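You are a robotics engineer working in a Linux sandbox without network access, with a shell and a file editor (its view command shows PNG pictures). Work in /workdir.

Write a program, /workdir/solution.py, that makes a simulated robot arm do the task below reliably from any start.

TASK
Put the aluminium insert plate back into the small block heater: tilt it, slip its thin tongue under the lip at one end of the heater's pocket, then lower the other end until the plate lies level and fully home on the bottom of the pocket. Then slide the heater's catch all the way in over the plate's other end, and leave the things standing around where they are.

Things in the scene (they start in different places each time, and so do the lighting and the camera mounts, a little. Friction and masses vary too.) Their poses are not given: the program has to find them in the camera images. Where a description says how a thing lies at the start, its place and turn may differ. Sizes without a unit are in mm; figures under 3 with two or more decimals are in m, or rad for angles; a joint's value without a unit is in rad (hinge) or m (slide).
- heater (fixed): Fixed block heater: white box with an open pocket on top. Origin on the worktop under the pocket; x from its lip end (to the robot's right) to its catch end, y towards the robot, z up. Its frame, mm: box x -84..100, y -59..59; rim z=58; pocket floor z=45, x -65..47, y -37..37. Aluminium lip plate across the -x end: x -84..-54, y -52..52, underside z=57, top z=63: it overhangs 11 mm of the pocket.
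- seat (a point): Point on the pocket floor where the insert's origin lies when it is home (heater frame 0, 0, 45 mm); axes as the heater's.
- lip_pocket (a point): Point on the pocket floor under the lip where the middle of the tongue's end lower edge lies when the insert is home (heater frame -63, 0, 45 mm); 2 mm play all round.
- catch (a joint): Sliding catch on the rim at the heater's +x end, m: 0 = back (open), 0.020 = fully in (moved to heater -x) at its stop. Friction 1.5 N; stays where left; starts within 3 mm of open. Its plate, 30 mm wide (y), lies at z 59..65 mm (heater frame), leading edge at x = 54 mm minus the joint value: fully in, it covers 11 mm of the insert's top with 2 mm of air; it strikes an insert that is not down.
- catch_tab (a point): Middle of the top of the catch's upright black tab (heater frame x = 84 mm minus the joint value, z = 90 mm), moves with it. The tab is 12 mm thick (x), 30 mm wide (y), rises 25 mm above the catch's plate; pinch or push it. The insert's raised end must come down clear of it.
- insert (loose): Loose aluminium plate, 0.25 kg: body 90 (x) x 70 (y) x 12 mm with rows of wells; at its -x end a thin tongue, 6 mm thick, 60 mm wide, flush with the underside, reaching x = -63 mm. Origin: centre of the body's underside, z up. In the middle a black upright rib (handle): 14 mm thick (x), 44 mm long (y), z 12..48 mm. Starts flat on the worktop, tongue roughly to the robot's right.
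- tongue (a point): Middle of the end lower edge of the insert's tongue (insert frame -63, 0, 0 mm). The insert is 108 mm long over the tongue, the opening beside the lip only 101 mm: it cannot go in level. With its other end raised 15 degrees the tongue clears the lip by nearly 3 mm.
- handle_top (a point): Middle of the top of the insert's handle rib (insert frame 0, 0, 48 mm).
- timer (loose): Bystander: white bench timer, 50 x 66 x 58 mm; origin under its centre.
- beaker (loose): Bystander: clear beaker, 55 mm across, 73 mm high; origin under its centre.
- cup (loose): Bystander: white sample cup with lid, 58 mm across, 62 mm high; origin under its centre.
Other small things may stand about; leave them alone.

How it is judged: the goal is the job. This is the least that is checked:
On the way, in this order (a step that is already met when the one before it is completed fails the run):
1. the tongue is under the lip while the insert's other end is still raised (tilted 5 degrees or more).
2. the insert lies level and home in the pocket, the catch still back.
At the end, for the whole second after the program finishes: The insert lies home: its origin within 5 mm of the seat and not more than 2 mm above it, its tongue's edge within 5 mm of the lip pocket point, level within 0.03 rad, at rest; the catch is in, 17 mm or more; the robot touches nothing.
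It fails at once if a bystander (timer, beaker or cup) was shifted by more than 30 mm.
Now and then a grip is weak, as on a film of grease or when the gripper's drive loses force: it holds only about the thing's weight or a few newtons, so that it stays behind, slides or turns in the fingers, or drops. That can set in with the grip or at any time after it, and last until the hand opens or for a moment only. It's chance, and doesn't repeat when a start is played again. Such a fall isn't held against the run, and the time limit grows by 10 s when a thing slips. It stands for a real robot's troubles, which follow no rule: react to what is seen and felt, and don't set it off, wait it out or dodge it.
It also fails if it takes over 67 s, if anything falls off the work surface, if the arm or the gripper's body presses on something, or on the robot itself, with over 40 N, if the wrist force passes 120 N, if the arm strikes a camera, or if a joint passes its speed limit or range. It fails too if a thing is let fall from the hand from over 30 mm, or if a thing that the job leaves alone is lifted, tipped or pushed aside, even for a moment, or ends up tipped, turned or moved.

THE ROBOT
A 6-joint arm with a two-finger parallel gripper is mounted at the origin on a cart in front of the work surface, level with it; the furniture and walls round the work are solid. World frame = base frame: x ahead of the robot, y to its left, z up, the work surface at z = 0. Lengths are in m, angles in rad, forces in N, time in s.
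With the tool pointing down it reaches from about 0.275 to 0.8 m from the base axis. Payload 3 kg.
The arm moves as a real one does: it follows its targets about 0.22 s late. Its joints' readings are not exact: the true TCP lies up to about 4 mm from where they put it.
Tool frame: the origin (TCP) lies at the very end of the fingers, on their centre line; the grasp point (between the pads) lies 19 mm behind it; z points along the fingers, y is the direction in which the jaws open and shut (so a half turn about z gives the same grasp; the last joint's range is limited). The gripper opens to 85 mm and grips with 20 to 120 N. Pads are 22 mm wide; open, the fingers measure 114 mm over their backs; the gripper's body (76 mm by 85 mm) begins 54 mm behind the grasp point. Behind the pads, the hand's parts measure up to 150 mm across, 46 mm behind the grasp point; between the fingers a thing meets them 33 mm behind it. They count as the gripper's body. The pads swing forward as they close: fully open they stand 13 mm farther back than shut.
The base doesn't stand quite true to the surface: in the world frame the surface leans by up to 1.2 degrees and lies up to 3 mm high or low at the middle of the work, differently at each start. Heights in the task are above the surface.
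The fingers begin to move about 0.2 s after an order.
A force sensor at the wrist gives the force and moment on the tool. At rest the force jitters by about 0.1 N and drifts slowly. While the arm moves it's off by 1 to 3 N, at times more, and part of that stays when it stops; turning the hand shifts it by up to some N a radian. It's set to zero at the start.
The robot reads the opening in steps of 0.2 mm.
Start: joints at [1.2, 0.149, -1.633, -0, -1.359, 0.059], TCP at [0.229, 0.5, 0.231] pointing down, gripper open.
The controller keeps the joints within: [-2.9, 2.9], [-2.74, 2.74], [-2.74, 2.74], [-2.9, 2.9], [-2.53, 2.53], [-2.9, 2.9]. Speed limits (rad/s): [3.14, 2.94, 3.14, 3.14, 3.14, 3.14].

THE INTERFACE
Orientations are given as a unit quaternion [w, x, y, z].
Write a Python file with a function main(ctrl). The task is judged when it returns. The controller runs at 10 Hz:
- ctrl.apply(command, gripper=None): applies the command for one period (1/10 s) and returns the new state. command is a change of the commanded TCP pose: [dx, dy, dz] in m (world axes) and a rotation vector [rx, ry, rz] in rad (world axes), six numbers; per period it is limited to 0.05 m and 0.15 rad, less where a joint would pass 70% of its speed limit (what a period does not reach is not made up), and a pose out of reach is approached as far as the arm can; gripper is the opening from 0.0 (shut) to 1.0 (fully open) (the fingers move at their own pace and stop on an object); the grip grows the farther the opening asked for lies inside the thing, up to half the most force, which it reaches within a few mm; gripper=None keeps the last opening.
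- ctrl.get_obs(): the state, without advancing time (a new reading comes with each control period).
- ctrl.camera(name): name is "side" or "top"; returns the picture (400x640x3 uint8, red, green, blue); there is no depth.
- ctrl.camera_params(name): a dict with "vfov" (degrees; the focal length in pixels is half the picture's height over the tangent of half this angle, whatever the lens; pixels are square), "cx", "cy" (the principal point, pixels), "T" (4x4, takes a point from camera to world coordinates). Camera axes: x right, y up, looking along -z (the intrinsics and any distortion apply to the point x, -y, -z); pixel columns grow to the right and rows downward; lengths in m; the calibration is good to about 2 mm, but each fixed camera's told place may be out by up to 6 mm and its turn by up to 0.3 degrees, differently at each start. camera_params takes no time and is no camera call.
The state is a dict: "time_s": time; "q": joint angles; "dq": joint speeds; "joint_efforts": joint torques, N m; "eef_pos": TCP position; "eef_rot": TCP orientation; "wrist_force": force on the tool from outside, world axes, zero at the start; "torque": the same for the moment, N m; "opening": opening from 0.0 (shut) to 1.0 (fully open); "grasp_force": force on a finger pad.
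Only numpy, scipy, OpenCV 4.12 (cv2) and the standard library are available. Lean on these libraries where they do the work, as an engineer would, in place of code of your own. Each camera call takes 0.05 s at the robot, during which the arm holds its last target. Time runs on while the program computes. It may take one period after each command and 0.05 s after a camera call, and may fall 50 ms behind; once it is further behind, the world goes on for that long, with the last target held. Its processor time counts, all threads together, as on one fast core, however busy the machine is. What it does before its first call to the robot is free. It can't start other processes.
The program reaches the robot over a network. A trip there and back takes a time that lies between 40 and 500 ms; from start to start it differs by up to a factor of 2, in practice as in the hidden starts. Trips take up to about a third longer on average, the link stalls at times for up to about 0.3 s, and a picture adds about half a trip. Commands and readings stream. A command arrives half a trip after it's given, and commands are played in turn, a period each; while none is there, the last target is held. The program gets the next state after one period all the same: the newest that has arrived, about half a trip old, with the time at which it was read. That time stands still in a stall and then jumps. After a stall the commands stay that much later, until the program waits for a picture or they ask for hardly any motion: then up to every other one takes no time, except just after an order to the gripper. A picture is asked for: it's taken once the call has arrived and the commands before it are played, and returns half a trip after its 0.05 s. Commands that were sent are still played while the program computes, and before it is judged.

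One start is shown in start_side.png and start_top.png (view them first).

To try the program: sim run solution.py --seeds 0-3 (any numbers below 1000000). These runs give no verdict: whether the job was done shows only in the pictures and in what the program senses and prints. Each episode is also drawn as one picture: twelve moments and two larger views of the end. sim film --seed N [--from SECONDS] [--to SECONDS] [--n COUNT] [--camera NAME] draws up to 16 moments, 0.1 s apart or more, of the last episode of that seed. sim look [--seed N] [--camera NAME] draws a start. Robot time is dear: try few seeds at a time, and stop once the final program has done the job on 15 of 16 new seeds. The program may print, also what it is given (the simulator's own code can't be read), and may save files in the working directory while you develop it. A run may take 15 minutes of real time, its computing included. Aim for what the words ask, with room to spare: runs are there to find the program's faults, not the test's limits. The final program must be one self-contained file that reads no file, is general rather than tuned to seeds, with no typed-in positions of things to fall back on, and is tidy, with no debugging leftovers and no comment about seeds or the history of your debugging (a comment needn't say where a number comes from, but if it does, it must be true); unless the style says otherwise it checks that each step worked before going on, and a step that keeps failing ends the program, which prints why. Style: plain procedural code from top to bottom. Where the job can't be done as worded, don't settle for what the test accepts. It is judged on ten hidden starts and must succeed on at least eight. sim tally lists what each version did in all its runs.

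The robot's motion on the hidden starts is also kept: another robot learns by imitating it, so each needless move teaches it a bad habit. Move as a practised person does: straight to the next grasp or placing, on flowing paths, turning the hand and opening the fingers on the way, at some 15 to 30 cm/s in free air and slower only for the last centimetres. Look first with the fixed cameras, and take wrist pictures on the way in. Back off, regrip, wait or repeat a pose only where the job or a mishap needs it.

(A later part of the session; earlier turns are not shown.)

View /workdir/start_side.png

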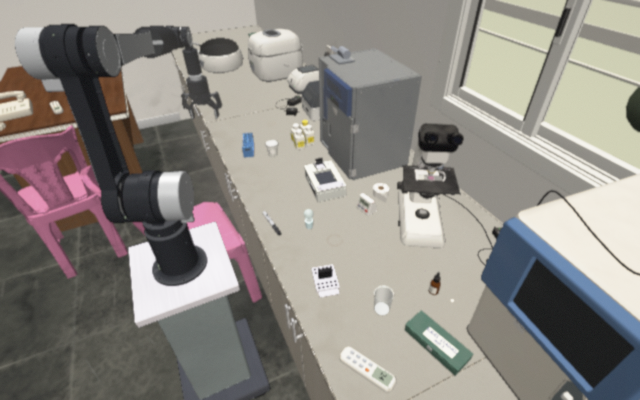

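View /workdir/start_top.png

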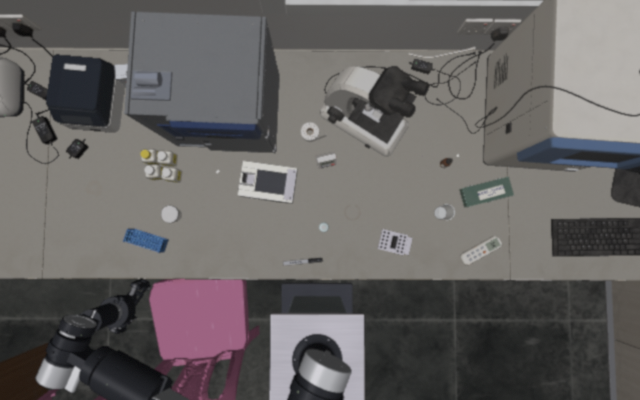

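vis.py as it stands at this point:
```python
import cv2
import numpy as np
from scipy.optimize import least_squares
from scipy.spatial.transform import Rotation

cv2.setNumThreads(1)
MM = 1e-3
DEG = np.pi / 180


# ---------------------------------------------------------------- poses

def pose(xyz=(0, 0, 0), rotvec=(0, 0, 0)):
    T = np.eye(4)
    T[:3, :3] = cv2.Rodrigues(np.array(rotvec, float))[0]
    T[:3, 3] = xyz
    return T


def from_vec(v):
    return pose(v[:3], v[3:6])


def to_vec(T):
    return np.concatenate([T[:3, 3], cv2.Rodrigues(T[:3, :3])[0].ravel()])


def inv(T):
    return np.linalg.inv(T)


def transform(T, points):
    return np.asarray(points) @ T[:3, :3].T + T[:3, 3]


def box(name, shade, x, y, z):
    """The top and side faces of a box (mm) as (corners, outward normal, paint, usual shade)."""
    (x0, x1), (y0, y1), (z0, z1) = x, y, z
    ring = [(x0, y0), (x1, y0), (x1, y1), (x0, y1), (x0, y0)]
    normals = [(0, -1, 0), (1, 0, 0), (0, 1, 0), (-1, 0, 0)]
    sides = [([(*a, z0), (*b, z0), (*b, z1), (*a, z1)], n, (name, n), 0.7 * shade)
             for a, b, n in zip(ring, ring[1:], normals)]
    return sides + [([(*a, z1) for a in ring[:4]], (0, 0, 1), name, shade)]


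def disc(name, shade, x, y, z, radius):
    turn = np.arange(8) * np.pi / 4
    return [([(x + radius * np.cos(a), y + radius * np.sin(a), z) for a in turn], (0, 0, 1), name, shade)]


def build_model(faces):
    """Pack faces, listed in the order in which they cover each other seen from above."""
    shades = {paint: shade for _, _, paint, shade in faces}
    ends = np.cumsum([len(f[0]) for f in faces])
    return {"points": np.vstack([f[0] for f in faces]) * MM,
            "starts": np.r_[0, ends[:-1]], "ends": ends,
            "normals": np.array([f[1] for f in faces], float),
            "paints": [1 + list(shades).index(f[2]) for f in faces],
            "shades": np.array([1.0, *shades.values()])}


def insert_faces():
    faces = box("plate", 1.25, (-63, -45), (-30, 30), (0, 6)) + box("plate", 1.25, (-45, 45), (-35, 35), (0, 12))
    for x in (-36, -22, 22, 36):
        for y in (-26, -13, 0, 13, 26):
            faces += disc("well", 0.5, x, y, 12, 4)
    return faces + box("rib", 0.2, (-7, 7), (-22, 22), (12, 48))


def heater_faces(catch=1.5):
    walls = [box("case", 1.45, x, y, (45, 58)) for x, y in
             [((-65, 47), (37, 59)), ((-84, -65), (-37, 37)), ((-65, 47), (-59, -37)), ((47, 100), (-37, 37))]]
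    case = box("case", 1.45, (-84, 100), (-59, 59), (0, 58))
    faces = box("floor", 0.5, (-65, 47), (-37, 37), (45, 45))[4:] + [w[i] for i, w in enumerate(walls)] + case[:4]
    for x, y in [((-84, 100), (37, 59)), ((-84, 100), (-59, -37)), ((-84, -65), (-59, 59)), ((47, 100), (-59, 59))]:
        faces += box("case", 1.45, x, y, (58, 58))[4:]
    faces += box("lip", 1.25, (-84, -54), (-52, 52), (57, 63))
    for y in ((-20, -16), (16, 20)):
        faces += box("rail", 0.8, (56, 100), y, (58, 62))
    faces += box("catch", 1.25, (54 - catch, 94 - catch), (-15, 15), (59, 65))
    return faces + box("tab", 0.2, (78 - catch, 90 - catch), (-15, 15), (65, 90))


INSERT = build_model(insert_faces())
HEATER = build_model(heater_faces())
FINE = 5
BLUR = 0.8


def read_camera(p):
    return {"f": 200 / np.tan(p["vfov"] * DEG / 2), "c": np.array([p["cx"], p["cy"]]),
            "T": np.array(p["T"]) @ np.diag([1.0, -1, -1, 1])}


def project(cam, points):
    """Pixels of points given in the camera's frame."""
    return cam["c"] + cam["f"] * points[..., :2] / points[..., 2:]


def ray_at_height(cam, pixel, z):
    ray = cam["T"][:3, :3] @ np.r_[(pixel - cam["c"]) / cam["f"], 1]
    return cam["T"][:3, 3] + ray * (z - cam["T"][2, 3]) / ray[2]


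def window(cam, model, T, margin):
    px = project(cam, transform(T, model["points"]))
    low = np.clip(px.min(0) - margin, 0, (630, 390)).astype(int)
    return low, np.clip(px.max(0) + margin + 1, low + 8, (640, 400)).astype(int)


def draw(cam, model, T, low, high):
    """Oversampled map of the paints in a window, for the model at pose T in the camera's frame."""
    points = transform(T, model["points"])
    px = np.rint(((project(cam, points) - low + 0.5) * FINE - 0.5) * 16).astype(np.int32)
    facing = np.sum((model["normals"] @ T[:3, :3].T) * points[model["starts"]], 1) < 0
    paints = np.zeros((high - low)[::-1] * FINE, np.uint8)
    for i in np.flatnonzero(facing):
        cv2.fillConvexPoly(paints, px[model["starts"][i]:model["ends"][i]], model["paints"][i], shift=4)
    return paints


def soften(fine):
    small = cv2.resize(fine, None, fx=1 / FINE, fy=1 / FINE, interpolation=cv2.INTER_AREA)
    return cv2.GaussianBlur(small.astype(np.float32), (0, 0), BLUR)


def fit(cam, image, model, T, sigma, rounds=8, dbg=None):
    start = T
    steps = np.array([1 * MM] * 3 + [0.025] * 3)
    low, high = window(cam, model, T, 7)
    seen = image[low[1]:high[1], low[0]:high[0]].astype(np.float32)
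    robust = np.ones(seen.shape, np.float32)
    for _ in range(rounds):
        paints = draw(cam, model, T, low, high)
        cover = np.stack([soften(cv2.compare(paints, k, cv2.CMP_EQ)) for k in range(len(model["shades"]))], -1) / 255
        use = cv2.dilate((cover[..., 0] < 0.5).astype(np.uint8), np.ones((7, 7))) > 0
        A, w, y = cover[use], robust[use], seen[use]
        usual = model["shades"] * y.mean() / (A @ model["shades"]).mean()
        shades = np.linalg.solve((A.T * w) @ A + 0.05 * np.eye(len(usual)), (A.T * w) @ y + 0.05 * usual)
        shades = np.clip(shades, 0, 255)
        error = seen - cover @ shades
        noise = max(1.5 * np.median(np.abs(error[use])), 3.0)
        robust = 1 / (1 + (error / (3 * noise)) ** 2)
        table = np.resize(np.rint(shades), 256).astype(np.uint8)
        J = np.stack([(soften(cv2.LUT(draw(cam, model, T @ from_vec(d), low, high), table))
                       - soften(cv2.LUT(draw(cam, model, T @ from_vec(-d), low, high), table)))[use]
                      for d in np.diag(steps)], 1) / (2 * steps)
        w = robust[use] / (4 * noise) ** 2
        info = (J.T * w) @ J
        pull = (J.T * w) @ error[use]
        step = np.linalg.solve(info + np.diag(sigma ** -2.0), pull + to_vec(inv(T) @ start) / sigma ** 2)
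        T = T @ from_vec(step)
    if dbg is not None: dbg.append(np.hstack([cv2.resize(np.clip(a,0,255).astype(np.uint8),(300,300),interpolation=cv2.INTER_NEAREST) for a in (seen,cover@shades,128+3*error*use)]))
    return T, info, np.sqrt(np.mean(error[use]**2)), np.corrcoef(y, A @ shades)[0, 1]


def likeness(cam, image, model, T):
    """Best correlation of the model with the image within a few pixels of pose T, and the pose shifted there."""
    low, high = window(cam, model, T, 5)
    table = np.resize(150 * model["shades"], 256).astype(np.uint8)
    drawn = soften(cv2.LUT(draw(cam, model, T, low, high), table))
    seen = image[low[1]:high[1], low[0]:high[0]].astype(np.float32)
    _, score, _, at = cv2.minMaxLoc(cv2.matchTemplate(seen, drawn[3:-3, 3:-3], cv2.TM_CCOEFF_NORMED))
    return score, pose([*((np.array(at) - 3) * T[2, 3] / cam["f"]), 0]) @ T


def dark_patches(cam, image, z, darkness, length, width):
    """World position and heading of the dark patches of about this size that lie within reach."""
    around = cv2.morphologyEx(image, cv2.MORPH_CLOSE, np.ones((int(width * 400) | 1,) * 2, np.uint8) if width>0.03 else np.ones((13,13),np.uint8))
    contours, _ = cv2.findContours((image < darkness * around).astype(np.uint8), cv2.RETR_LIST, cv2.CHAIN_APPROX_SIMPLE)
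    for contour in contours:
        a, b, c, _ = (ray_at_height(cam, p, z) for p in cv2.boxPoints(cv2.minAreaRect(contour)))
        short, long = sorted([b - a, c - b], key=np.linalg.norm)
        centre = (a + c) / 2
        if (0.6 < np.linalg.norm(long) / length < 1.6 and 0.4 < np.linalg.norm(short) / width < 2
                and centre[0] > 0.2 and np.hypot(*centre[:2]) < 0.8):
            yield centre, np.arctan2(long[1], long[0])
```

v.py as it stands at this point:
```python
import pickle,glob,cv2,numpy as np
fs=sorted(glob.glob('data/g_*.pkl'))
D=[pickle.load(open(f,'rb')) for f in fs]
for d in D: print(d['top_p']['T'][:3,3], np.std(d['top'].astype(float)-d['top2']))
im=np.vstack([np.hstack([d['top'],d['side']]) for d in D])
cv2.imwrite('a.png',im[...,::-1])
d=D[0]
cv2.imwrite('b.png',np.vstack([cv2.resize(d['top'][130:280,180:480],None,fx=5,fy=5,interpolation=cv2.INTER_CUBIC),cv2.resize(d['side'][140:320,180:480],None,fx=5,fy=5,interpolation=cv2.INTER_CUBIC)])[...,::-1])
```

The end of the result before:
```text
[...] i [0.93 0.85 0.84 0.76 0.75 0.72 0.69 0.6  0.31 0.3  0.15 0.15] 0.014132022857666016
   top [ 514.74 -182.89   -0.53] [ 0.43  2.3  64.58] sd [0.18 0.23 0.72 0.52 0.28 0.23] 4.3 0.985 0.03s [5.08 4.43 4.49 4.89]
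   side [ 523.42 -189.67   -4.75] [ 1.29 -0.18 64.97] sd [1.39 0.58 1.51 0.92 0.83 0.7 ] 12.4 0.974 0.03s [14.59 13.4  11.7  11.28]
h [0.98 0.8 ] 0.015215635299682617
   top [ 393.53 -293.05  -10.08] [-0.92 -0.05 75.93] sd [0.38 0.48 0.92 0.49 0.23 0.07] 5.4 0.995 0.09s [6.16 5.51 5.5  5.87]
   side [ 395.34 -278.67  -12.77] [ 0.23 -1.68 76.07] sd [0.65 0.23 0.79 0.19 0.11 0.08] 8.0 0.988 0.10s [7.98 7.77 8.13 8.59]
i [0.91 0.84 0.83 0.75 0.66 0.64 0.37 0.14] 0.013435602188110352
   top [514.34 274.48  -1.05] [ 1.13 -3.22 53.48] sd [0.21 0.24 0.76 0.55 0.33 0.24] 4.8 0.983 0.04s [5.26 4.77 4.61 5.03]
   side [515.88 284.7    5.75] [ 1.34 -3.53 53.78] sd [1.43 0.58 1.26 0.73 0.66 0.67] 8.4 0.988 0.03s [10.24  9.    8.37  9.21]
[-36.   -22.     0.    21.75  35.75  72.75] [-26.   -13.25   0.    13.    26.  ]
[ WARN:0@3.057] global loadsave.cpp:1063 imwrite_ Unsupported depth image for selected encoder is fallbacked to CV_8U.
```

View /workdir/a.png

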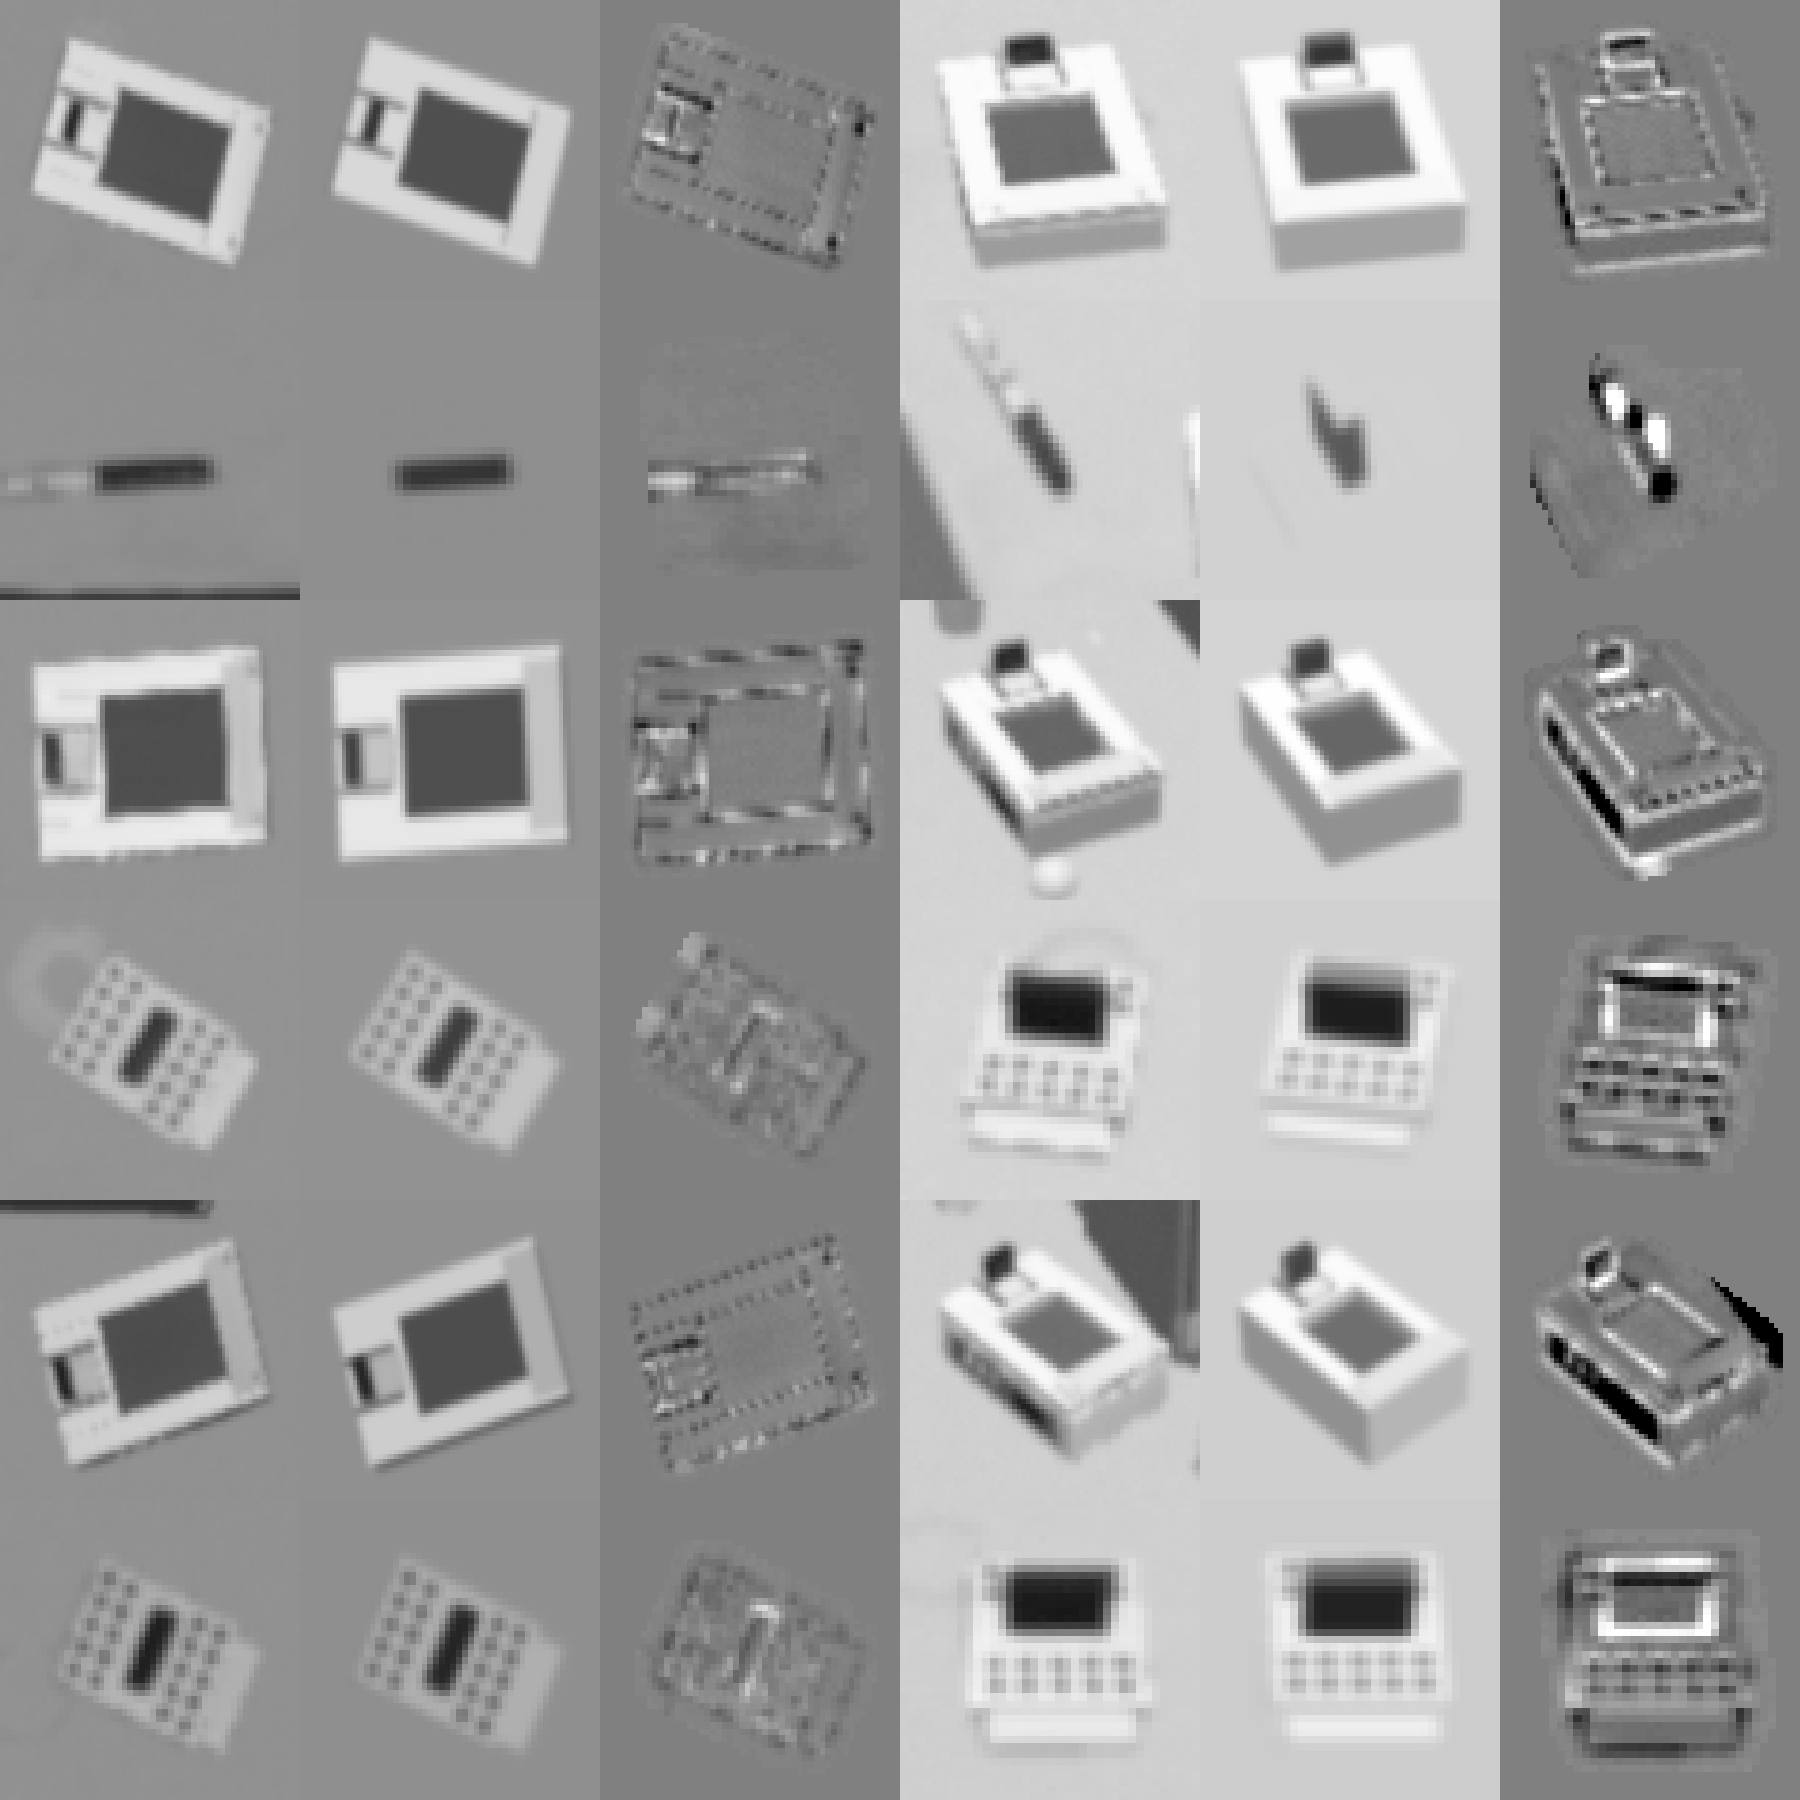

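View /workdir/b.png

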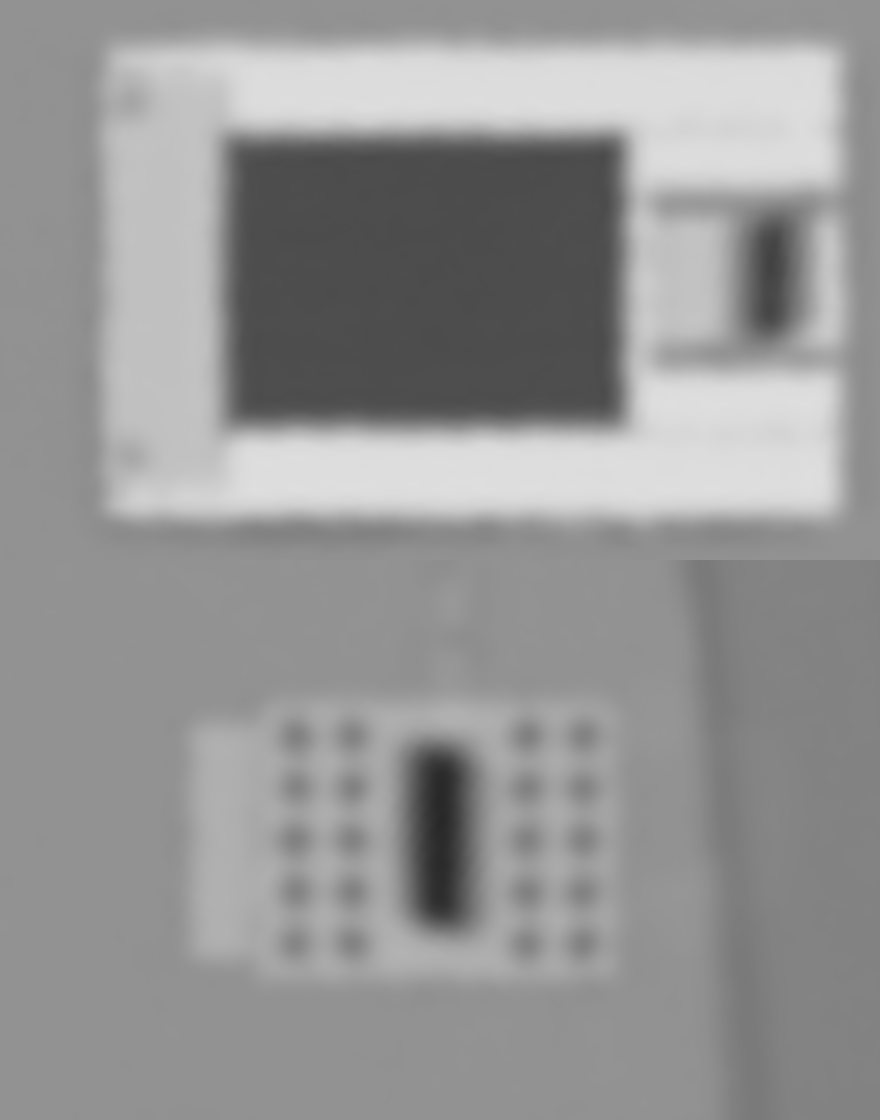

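```bash
cd /workdir; python3 - <<'E'
s=open('vis.py').read()
s=s.replace('''n, (name, n), 0.7 * shade)
''','''n, (name, n) if shade > 0.4 else name, 0.7 * shade)
''')
s=s.replace('(-59, 59), (0, 58))','(-59, 59), (P["foot"], 58))')
s=s.replace('''    faces += box("lip"''','''    faces += box("panel", 0.39, (P["px0"], P["px1"]), (59, 60), (P["pz0"], P["pz1"]))[2:3]
    faces += box("lip"''')
s=s.replace('''    for y in ((-20, -16), (16, 20)):
        faces += box("rail", 0.8, (56, 100), y, (58, 62))''','''    faces += disc("screw", .9, -77, -45, 63, 3) + disc("screw", .9, -77, 45, 63, 3)
    for y in ((-P["r1"], -P["r0"]), (P["r0"], P["r1"])):
        faces += box("rail", 0.39, (P["rx"], 100), y, (58, P["rz"]))''').replace('94 - catch','P["cx"] - catch')
s=s.replace('def insert_faces','P=dict(foot=4,px0=-60,px1=80,pz0=14,pz1=44,r0=17,r1=22,rx=52,rz=62,cx=94,wr=4,wz=12,fz=45)\ndef insert_faces').replace('x, y, 12, 4)','x, y, P["wz"], P["wr"])').replace('(45, 45))[4:]','(45, P["fz"]))[4:]')
s=s.replace('FINE = 5','FINE = 8')
s=s.replace("(image < darkness * around).astype(np.uint8)","cv2.morphologyEx((image < darkness * around).astype(np.uint8), cv2.MORPH_OPEN, cv2.getStructuringElement(cv2.MORPH_CROSS,(3,3)))")
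open('vis.py','w').write(s)
E
cat > t2.py <<'E'
from vis import *
import vis,pickle,glob,time
np.set_printoptions(precision=2,suppress=True,linewidth=160)
D=[pickle.load(open(f,'rb')) for f in sorted(glob.glob('data/g_*.pkl'))]
V=[];sg=np.array([.02]*3+[.03,.03,.2])
for d in D:
    cams={n:read_camera(d[n+'_p']) for n in ('top','side')}
    im={n:cv2.cvtColor(d[n],cv2.COLOR_RGB2GRAY) for n in cams}
    c=cams['top']
    for nm,model,args,off,yo in (('h',HEATER,(0.052,0.6,0.1,0.074),(0.003,0,-0.052),0),('i',INSERT,(0.035,0.45,0.044,0.014),(0,0,-0.035),np.pi/2)):
        cs=sorted([likeness(c,im['top'],model,inv(c['T'])@pose(p,(0,0,h+yo+k+j))@pose(off)) for p,h in dark_patches(c,im['top'],*args) for k in (0,np.pi) for j in (-.12,0,.12)],key=lambda a:-a[0])
        print(np.array([a[0] for a in cs]))
        W=c['T']@cs[0][1]
        for n in cams:
            s,T=likeness(cams[n],im[n],model,inv(cams[n]['T'])@W)
            T=fit(cams[n],im[n],model,T,sg)[0]; W=cams[n]['T']@T
            V.append([nm,n,cams[n],im[n],T])
def ev(g,sel='hi',dbg=None,upd=False):
    M={'h':build_model(heater_faces()),'i':build_model(insert_faces())}; r={}
    for v in V:
        nm,n,c,im,T=v
        if nm in sel:
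            o=fit(c,255*(im/255.)**g,M[nm],T,sg,3,dbg=dbg); r.setdefault(nm+n,[]).append(100*np.sqrt(1-o[3]**2))
            if upd: v[4]=o[0]
    return np.array([np.exp(np.mean(np.log(x))) for x in r.values()])
best=[]
for g in (1,1.6,2.2,2.8):
    for b in (.6,.7,.8,.9):
        vis.BLUR=b; e=ev(g);print(g,b,e);best.append((e.sum(),g,b))
_,g,vis.BLUR=min(best); ev(g,upd=True)
for it in range(2):
  for k,st in dict(foot=1,px0=6,px1=6,pz0=3,pz1=3,r0=1,r1=1,rx=2,rz=2,cx=3,wr=.4,wz=.5,fz=1).items():
    sel='i' if k[0]=='w' else 'h'; v0=P[k]; r=[]
    for dlt in (-1,0,1):
        P[k]=v0+dlt*st; r.append(ev(g,sel).sum())
    P[k]=v0+(np.argmin(r)-1)*st
  print(P,ev(g,upd=True))
dbg=[];ev(g,dbg=dbg)
cv2.imwrite('a.png',np.vstack([np.hstack(dbg[i:i+2]) for i in range(0,12,2)]))
for nm,n,c,im,T in V:
    W=c['T']@T; print(nm,n,W[:3,3]*1e3,Rotation.from_matrix(W[:3,:3]).as_euler('xyz',True))
E
OMP_NUM_THREADS=1 python3 t2.py
```

View /workdir/a.png

```text
[0.96 0.86 0.85 0.81 0.76 0.75]
[0.78 0.76 0.75 0.74 0.73 0.66 0.64 0.64 0.64 0.63 0.63 0.55]
[0.96 0.85 0.85 0.83 0.78 0.76]
[0.9  0.83 0.81 0.76 0.76 0.75 0.74 0.71 0.68 0.64 0.63 0.62 0.5  0.48 0.44 0.36 0.36 0.34 0.33 0.32 0.28 0.13 0.11 0.1 ]
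[0.98 0.86 0.84 0.81 0.76 0.72]
[0.94 0.92 0.84 0.84 0.82 0.75 0.73 0.71 0.71 0.71 0.7  0.7  0.7  0.7  0.7  0.6  0.59 0.58 0.33 0.32 0.3  0.17 0.15 0.15]
[0.97 0.87 0.86 0.8  0.76 0.75]
[0.92 0.88 0.85 0.84 0.84 0.84 0.82 0.81 0.78 0.76 0.75 0.74 0.73 0.67 0.63 0.63 0.62 0.61 0.37 0.34 0.33 0.15 0.14 0.12]
1 0.6 [10.95 21.12 21.72 26.92]
1 0.7 [ 9.78 20.63 19.27 24.62]
1 0.8 [ 9.64 20.54 18.04 22.81]
1 0.9 [10.2  20.84 17.89 21.49]
1.6 0.6 [11.79 18.73 20.27 23.09]
1.6 0.7 [10.48 18.3  17.59 20.76]
1.6 0.8 [10.25 18.49 16.23 19.02]
1.6 0.9 [10.72 19.06 16.69 18.59]
2.2 0.6 [13.85 17.27 21.19 22.99]
2.2 0.7 [12.45 17.   18.33 20.47]
2.2 0.8 [12.27 17.26 17.01 19.17]
2.2 0.9 [12.77 18.04 18.16 19.41]
2.8 0.6 [16.59 16.45 23.2  24.77]
2.8 0.7 [15.43 16.25 20.26 22.49]
2.8 0.8 [15.31 16.62 20.82 21.97]
2.8 0.9 [15.65 17.56 24.81 23.23]
{'foot': np.int64(5), 'px0': np.int64(-66), 'px1': np.int64(80), 'pz0': np.int64(14), 'pz1': np.int64(41), 'r0': np.int64(17), 'r1': np.int64(22), 'rx': np.int64(52), 'rz': np.int64(64), 'cx': np.int64(91), 'wr': np.float64(4.4), 'wz': np.float64(11.5), 'fz': np.int64(45)} [ 9.82 17.86 16.04 18.41]
{'foot': np.int64(6), 'px0': np.int64(-72), 'px1': np.int64(80), 'pz0': np.int64(11), 'pz1': np.int64(41), 'r0': np.int64(17), 'r1': np.int64(22), 'rx': np.int64(52), 'rz': np.int64(64), 'cx': np.int64(91), 'wr': np.float64(4.0), 'wz': np.float64(11.5), 'fz': np.int64(45)} [ 9.69 17.57 15.86 18.41]
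h top [ 430.38 -168.85   -3.95] [ 2.76 -2.38 73.21]
h side [ 428.22 -165.52   -6.11] [ 0.54 -0.74 73.3 ]
i top [576.18 299.21 -14.9 ] [-0.41 -2.05 99.06]
i side [578.68 330.94 -17.98] [ -1.65  -6.45 102.36]
h top [516.03 149.64  -1.03] [ 0.44  1.2  92.91]
h side [524.28 161.33 -11.62] [-1.43 -0.5  92.88]
i top [ 462.88 -170.42   -8.72] [-0.9   0.24 57.35]
i side [ 478.39 -142.22  -32.78] [-1.83 -3.12 57.05]
h top [597.18 195.14  -4.73] [  0.92   1.24 105.23]
h side [601.22 181.07  -1.03] [  1.23  -0.54 105.79]
i top [ 515.14 -184.44   -9.22] [ 0.05  1.54 64.67]
i side [ 532.73 -173.44  -26.52] [ 1.29 -1.13 64.93]
h top [ 391.11 -291.68  -11.74] [ 1.75 -0.98 75.92]
h side [ 392.11 -287.03   -3.62] [ 0.06 -0.97 76.05]
i top [514.32 275.04  -3.57] [ 1.5  -2.23 53.58]
i side [531.7  335.07 -32.39] [ 1.32 -6.63 53.05]
```

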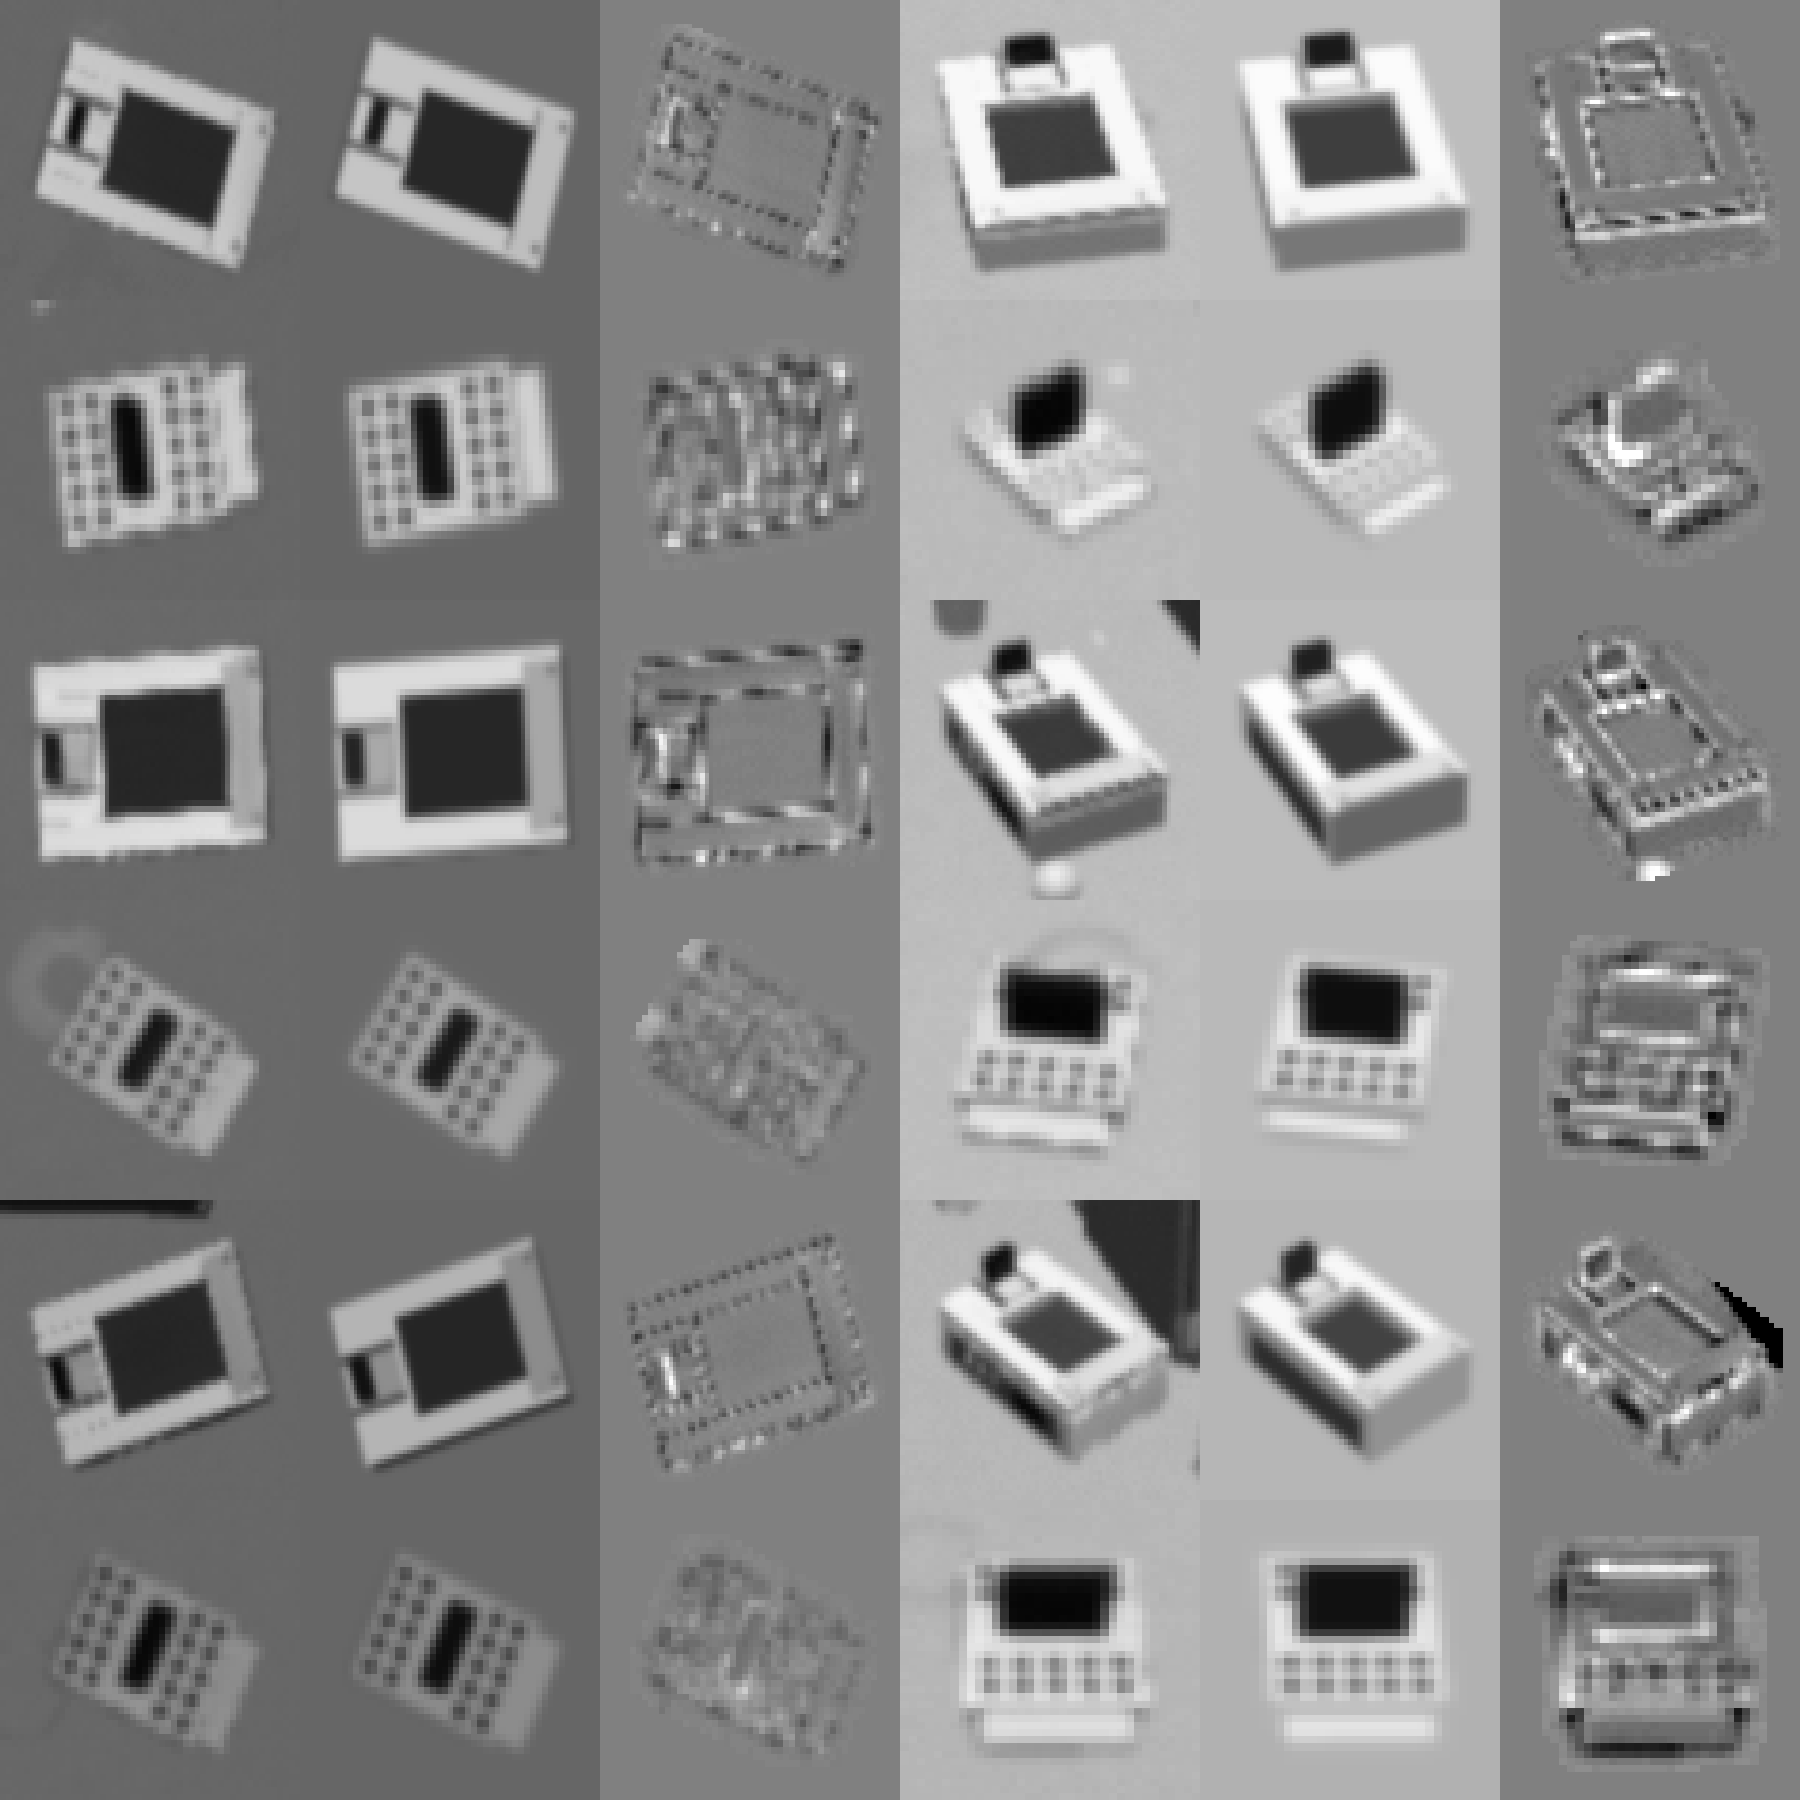

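```bash
cd /workdir; python3 - <<'E'
s=open('vis.py').read()
s=s.replace('shades = np.clip(shades, 0, 255)','shades = np.clip(shades, 0, 400)')
s=s.replace('error = seen - cover @ shades','drawn = cover @ shades\n        burnt = (seen > 249) & (drawn > 249)\n        error = np.where(burnt, 0, seen - drawn)')
s=s.replace('robust = 1 / (1','robust = ~burnt / (1').replace('np.rint(shades), 256','np.rint(shades / 2), 256').replace('1) / (2 * steps)','1) / steps')
s=s.replace('np.corrcoef(y, A @ shades)','np.corrcoef(y, y - error[use])').replace('foot=4,px0=-60,px1=80,pz0=14,pz1=44','foot=5,px0=-68,px1=82,pz0=12,pz1=42').replace('rz=62,cx=94','rz=64,cx=92')
open('vis.py','w').write(s)
E
sed -i 's/(1,1.6,2.2,2.8)/(0.8,1,1.3,1.6)/' t2.py; OMP_NUM_THREADS=1 python3 t2.py | tail -34
```

```bash
cd /workdir; cp vis.py e1.py; cat >> e1.py <<'E'

import pickle,time
def main(ctrl):
    np.set_printoptions(precision=2,suppress=True,linewidth=200)
    cams={n:read_camera(ctrl.camera_params(n)) for n in ('top','side')}
    L={'cams':cams,'shots':[],'log':[]}
    def shot():
        r={n:ctrl.camera(n) for n in cams}; L['shots'].append((r,ctrl.get_obs())); return {n:cv2.cvtColor(r[n],cv2.COLOR_RGB2GRAY) for n in r}
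    im=shot(); c=cams['top']; O={}
    for nm,model,args,off,yo in (('h',HEATER,(0.052,0.6,0.1,0.074),(0.003,0,-0.052),0),('i',INSERT,(0.035,0.45,0.044,0.014),(0,0,-0.035),np.pi/2)):
        cs=sorted([likeness(c,im['top'],model,inv(c['T'])@pose(p,(0,0,h+yo+k))@pose(off)) for p,h in dark_patches(c,im['top'],*args) for k in (0,np.pi) if np.sin(h+yo+k)>.5],key=lambda a:-a[0])
        O[nm]=c['T']@fit(c,im['top'],model,cs[0][1],np.array([.02,.02,1e-5,1e-5,1e-5,.2]))[0]
    def tcp(o):
        T=np.eye(4);T[:3,:3]=Rotation.from_quat(np.roll(o['eef_rot'],-1)).as_matrix();T[:3,3]=o['eef_pos'];return T
    cmd=tcp(ctrl.get_obs())
    def go(T,n,g=None):
        A=cmd.copy(); r=cv2.Rodrigues(T[:3,:3]@A[:3,:3].T)[0].ravel()
        for i in range(n):
            s0,s1=[.5-.5*np.cos(np.pi*k/n) for k in (i,i+1)]
            o=ctrl.apply(np.r_[T[:3,3]-A[:3,3],r]*(s1-s0),g)
            cmd[:3,3]=A[:3,3]+(T[:3,3]-A[:3,3])*s1; cmd[:3,:3]=cv2.Rodrigues(r*s1)[0]@A[:3,:3]
            print('%.2f'%o['time_s'],cmd[:3,3]*1e3,(o['eef_pos']-cmd[:3,3])*1e3,to_vec(inv(cmd)@tcp(o))[3:]*57.3,o['wrist_force'],o['torque'],'%.1f %.1f'%(o['opening']*85,o['grasp_force']))
        return o
    G=np.array([[0,1,0,0],[1,0,0,0],[0,0,-1,.022],[0,0,0,1.]])
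    if (O['i']@G)[:3,0]@cmd[:3,0]<0: G=G@pose(rotvec=(0,0,np.pi))
    up=lambda z:pose((0,0,z))
    go(up(.1)@O['i']@G,25,.55); o=go(O['i']@G,10); print(o['q']); go(cmd.copy(),12,0.)
    go(up(.1)@O['i']@G,8); go(cmd.copy(),4); shot()
    tilt=lambda x,z:O['h']@pose((x,0,z),(0,-15*DEG,0))@pose((.063,0,0))@G
    go(tilt(-.045,.1),20); go(tilt(-.045,.072),5); o=go(cmd.copy(),5); print(o['q']); shot(); f0=o['wrist_force'][2]
    for i in range(40):
        o=go(up(-.001)@cmd,1)
        if o['wrist_force'][2]-f0>4: break
    go(cmd.copy(),8); shot()
    for i in range(12): go(up(.0005)@cmd,1)
    pickle.dump(L,open('data/e1.pkl','wb'))
E
sim run e1.py --seeds 1
```

```text
0.8 0.6 [11.04 20.72 22.66 29.83]
0.8 0.7 [ 9.81 19.86 20.47 27.61]
0.8 0.8 [ 9.57 19.59 19.15 25.84]
0.8 0.9 [10.07 19.71 19.26 24.22]
1 0.6 [10.88 19.79 21.62 27.58]
1 0.7 [ 9.62 18.97 19.22 25.25]
1 0.8 [ 9.38 18.74 18.01 23.34]
1 0.9 [ 9.9  18.96 17.99 22.23]
1.3 0.6 [11.09 18.54 20.6  24.68]
1.3 0.7 [ 9.75 17.78 17.88 22.29]
1.3 0.8 [ 9.44 17.69 16.52 20.48]
1.3 0.9 [ 9.96 18.09 16.79 19.34]
1.6 0.6 [11.64 17.59 20.22 23.03]
1.6 0.7 [10.32 17.   17.45 20.56]
1.6 0.8 [ 9.93 17.02 15.93 18.71]
1.6 0.9 [10.37 17.55 16.39 17.85]
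{'foot': np.int64(5), 'px0': np.int64(-74), 'px1': np.int64(82), 'pz0': np.int64(12), 'pz1': np.int64(39), 'r0': np.int64(17), 'r1': np.int64(22), 'rx': np.int64(52), 'rz': np.int64(64), 'cx': np.int64(92), 'wr': np.float64(4.4), 'wz': np.float64(11.5), 'fz': np.int64(45)} [ 9.76 16.77 15.87 18.41]
{'foot': np.int64(5), 'px0': np.int64(-80), 'px1': np.int64(82), 'pz0': np.int64(12), 'pz1': np.int64(39), 'r0': np.int64(16), 'r1': np.int64(22), 'rx': np.int64(52), 'rz': np.int64(64), 'cx': np.int64(92), 'wr': np.float64(4.4), 'wz': np.float64(11.0), 'fz': np.int64(45)} [ 9.72 16.82 15.94 18.05]
h top [ 430.57 -168.07   -0.29] [ 2.68 -2.71 73.19]
h side [ 428.79 -164.34   -7.26] [ 0.54 -0.8  73.33]
i top [576.39 299.72 -17.21] [-0.41 -2.13 99.04]
i side [580.87 335.29 -22.98] [  0.4   -1.96 100.08]
h top [516.02 149.69  -0.99] [ 0.46  1.13 92.91]
h side [524.7  162.51 -12.36] [-1.34 -0.5  92.91]
i top [ 462.83 -170.2    -7.21] [-0.7   0.13 57.27]
i side [ 480.87 -137.71  -37.87] [-2.09 -3.32 56.84]
h top [597.16 195.67  -6.37] [  0.94   0.88 105.26]
h side [608.13 197.83 -13.81] [  0.67  -1.16 106.03]
i top [ 515.13 -184.33   -8.72] [ 0.12  1.33 64.69]
i side [ 534.66 -170.2   -30.47] [ 1.08 -1.23 64.9 ]
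h top [ 390.96 -291.04  -10.1 ] [ 2.02 -1.23 75.91]
h side [ 393.33 -284.02   -7.69] [ 0.09 -1.02 76.07]
i top [514.39 275.15  -3.64] [ 1.54 -2.76 53.6 ]
i side [525.44 316.83 -20.86] [ 0.34 -2.79 53.84]
```

```text
seed 1: stopped at 4.28 s: the force at the wrist passed 120 N (4.28 s, 0.18 s of it while the program computed)
  peaks (forces smoothed over 0.04 s; joint_speed as a share of its limit): {'wrist_N': 122.58, 'joint_speed': 0.65}
  printed:
    0.73 [230.17 497.07 230.32] [-1.13  2.7   0.42] [0.   0.   0.35] [-0.01  0.04  0.02] [ 0.   -0.   -0.01] 85.0 0.0
    0.83 [233.53 489.04 229.04] [-4.5  10.73  1.71] [0.  0.  1.4] [-0.02  0.06  0.09] [-0.01 -0.01 -0.01] 85.0 0.0
    0.93 [239.08 475.8  226.93] [-10.04  23.95   3.81] [ 0.   -0.    3.07] [-0.22  0.26 -0.31] [ 0.01 -0.01 -0.  ] 85.0 0.0
    1.02 [246.73 457.55 224.03] [-17.6   41.03   7.32] [0.   0.04 4.89] [-0.5   0.55  0.3 ] [ 0.04  0.01 -0.01] 78.5 0.0
    1.13 [256.35 434.59 220.37] [-24.66  56.12   9.63] [ 0.01 -0.07  6.88] [-0.96  0.84 -0.34] [ 0.02  0.01 -0.01] 63.5 0.0
    1.22 [267.8  407.28 216.01] [-32.04  74.11  12.28] [ 0.02 -0.06  9.26] [-0.25  0.82 -0.19] [ 0.04  0.01 -0.01] 51.3 0.0
    1.33 [280.89 376.04 211.04] [-37.21  87.08  14.41] [ 0.02 -0.08 10.91] [0.82 0.7  0.85] [ 0.03  0.01 -0.01] 46.6 0.0
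    1.41 [295.42 341.38 205.51] [-45.14 106.68  17.6 ] [ 0.03 -0.08 13.44] [ 0.91  1.08 -0.16] [ 0.03 -0.    0.01] 46.6 0.0
    1.53 [311.16 303.83 199.53] [-47.54 113.57  18.8 ] [ 0.05 -0.08 14.28] [-0.83  1.41  0.38] [ 0.03  0.01 -0.  ] 46.6 0.0
    1.62 [327.85 263.99 193.18] [-52.67 126.91  21.07] [ 0.06 -0.07 16.01] [-0.65  1.67 -1.29] [ 0.01 -0.03  0.  ] 46.6 0.0
    1.73 [345.25 222.48 186.56] [-55.89 135.53  22.64] [ 0.07 -0.05 17.13] [-0.43  1.25 -0.91] [0.03 0.02 0.  ] 46.6 0.0
    1.83 [363.07 179.97 179.79] [-59.02 144.71  24.16] [ 0.06 -0.02 18.19] [0.3  1.64 2.84] [0.03 0.01 0.  ] 46.6 0.0
    1.92 [381.02 137.12 172.96] [-63.63 157.04  26.14] [ 0.06 -0.01 19.73] [0.49 0.91 1.55] [0.03 0.01 0.01] 46.6 0.0
    2.03 [398.84  94.61 166.19] [-61.46 153.9   25.69] [ 0.03  0.01 19.25] [-0.23  1.5  -0.04] [ 0.02 -0.    0.  ] 46.6 0.0
    2.12 [416.24  53.11 159.57] [-62.52 158.06  26.41] [ 0.    0.02 19.74] [-0.76  3.06  0.2 ] [ 0.    0.01 -0.  ] 46.6 0.0
    2.23 [432.93  13.26 153.22] [-61.18 156.37  26.3 ] [-0.04  0.02 19.47] [ 3.28  1.87 -1.68] [-0.    0.02 -0.01] 46.6 0.0
    2.33 [448.67 -24.28 147.24] [-56.85 148.95  27.98] [-0.45 -0.08 18.44] [0.91 0.62 1.94] [ 0.01 -0.04 -0.  ] 46.6 0.0
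    2.42 [463.2  -58.95 141.72] [-57.9  144.89  25.57] [-0.21 -0.08 18.03] [-0.31 -0.62 -0.04] [-0.    0.02 -0.01] 46.6 0.0
    2.53 [476.29 -90.19 136.74] [-54.43 132.43  22.3 ] [-0.01  0.01 16.45] [-0.6   2.24  0.35] [-0.02 -0.   -0.  ] 46.6 0.0
    2.62 [ 487.74 -117.5   132.38] [-50.91 124.7   21.57] [-0.03 -0.01 15.46] [0.67 1.36 1.83] [-0.01 -0.    0.  ] 46.6 0.0
    2.73 [ 497.36 -140.46  128.73] [-44.3  108.62  19.41] [-0.02 -0.01 13.41] [ 0.1  -0.47  1.59] [-0.03 -0.01 -0.02] 46.6 0.0
    2.83 [ 505.01 -158.71  125.82] [-38.45  93.79  17.23] [-0.    0.   11.54] [0.79 0.09 0.7 ] [-0.01 -0.01 -0.01] 46.6 0.0
    2.93 [ 510.56 -171.95  123.71] [-32.02  77.44  14.71] [0.   0.02 9.49] [-0.52  0.49  1.28] [-0.02  0.   -0.02] 46.6 0.0
    3.02 [ 513.92 -179.98  122.43] [-25.92  61.83  12.2 ] [0.01 0.04 7.53] [ 0.47 -0.59 -0.21] [-0.02 -0.02 -0.02] 46.6 0.0
    3.12 [ 515.05 -182.67  122.  ] [-18.25  44.37   8.96] [0.01 0.06 5.4 ] [ 0.32 -0.86  0.81] [-0.07  0.01 -0.01] 46.6 0.0
    3.23 [ 515.05 -182.67  119.55] [-10.8   32.14   8.24] [0.24 0.03 3.76] [ 1.25  0.58 -0.99] [-0.04 -0.02 -0.02] 46.6 0.0
    3.33 [ 515.05 -182.67  112.45] [-4.64 24.66 13.16] [ 0.75 -0.12  2.59] [-0.05  0.92 -0.5 ] [-0.   -0.01 -0.  ] 46.6 0.0
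    3.43 [ 515.05 -182.67  101.39] [ 0.15 20.63 22.15] [ 1.13 -0.23  1.91] [0.62 0.63 0.49] [ 0.01 -0.02 -0.01] 46.6 0.0
    3.52 [ 515.05 -182.67   87.45] [ 2.18 18.98 33.5 ] [ 1.29 -0.28  1.65] [-0.64  1.05 -0.04] [ 0.01 -0.01 -0.02] 46.6 0.0
    3.63 [ 515.05 -182.67   72.  ] [ 4.18 17.69 43.79] [ 1.35 -0.41  1.54] [ 0.34  0.75 -0.61] [ 0.02  0.01 -0.  ] 46.6 0.0
    3.70 [ 515.05 -182.67   56.55] [ 6.31 16.87 55.07] [ 1.34 -0.61  1.51] [-0.13  0.49 -0.57] [ 0.03  0.   -0.01] 46.6 0.0
    3.83 [ 515.05 -182.67   42.61] [ 7.9  16.06 55.57] [ 1.35 -0.74  1.47] [0.62 0.51 0.02] [ 0.03 -0.01 -0.01] 46.6 0.0
    3.92 [ 515.05 -182.67   31.55] [ 6.11 16.33 51.01] [ 1.41 -0.51  1.42] [-1.21  0.82 -1.61] [ 0.02  0.   -0.02] 46.6 0.0
    4.02 [ 515.05 -182.67   24.45] [ 5.07 16.49 43.64] [ 1.44 -0.37  1.37] [-0.33  1.15 -0.78] [ 0.02  0.   -0.02] 46.6 0.0
    4.12 [ 515.05 -182.67   22.  ] [ 4.57 16.55 30.38] [ 1.46 -0.31  1.39] [0.02 0.47 0.09] [ 0.02 -0.01  0.01] 46.6 0.0
    [-0.23  0.32 -1.82 -0.03 -1.   -2.9 ]
seed 1 drawn, picture: /workdir/pics/film_5_1.png
1 run
```

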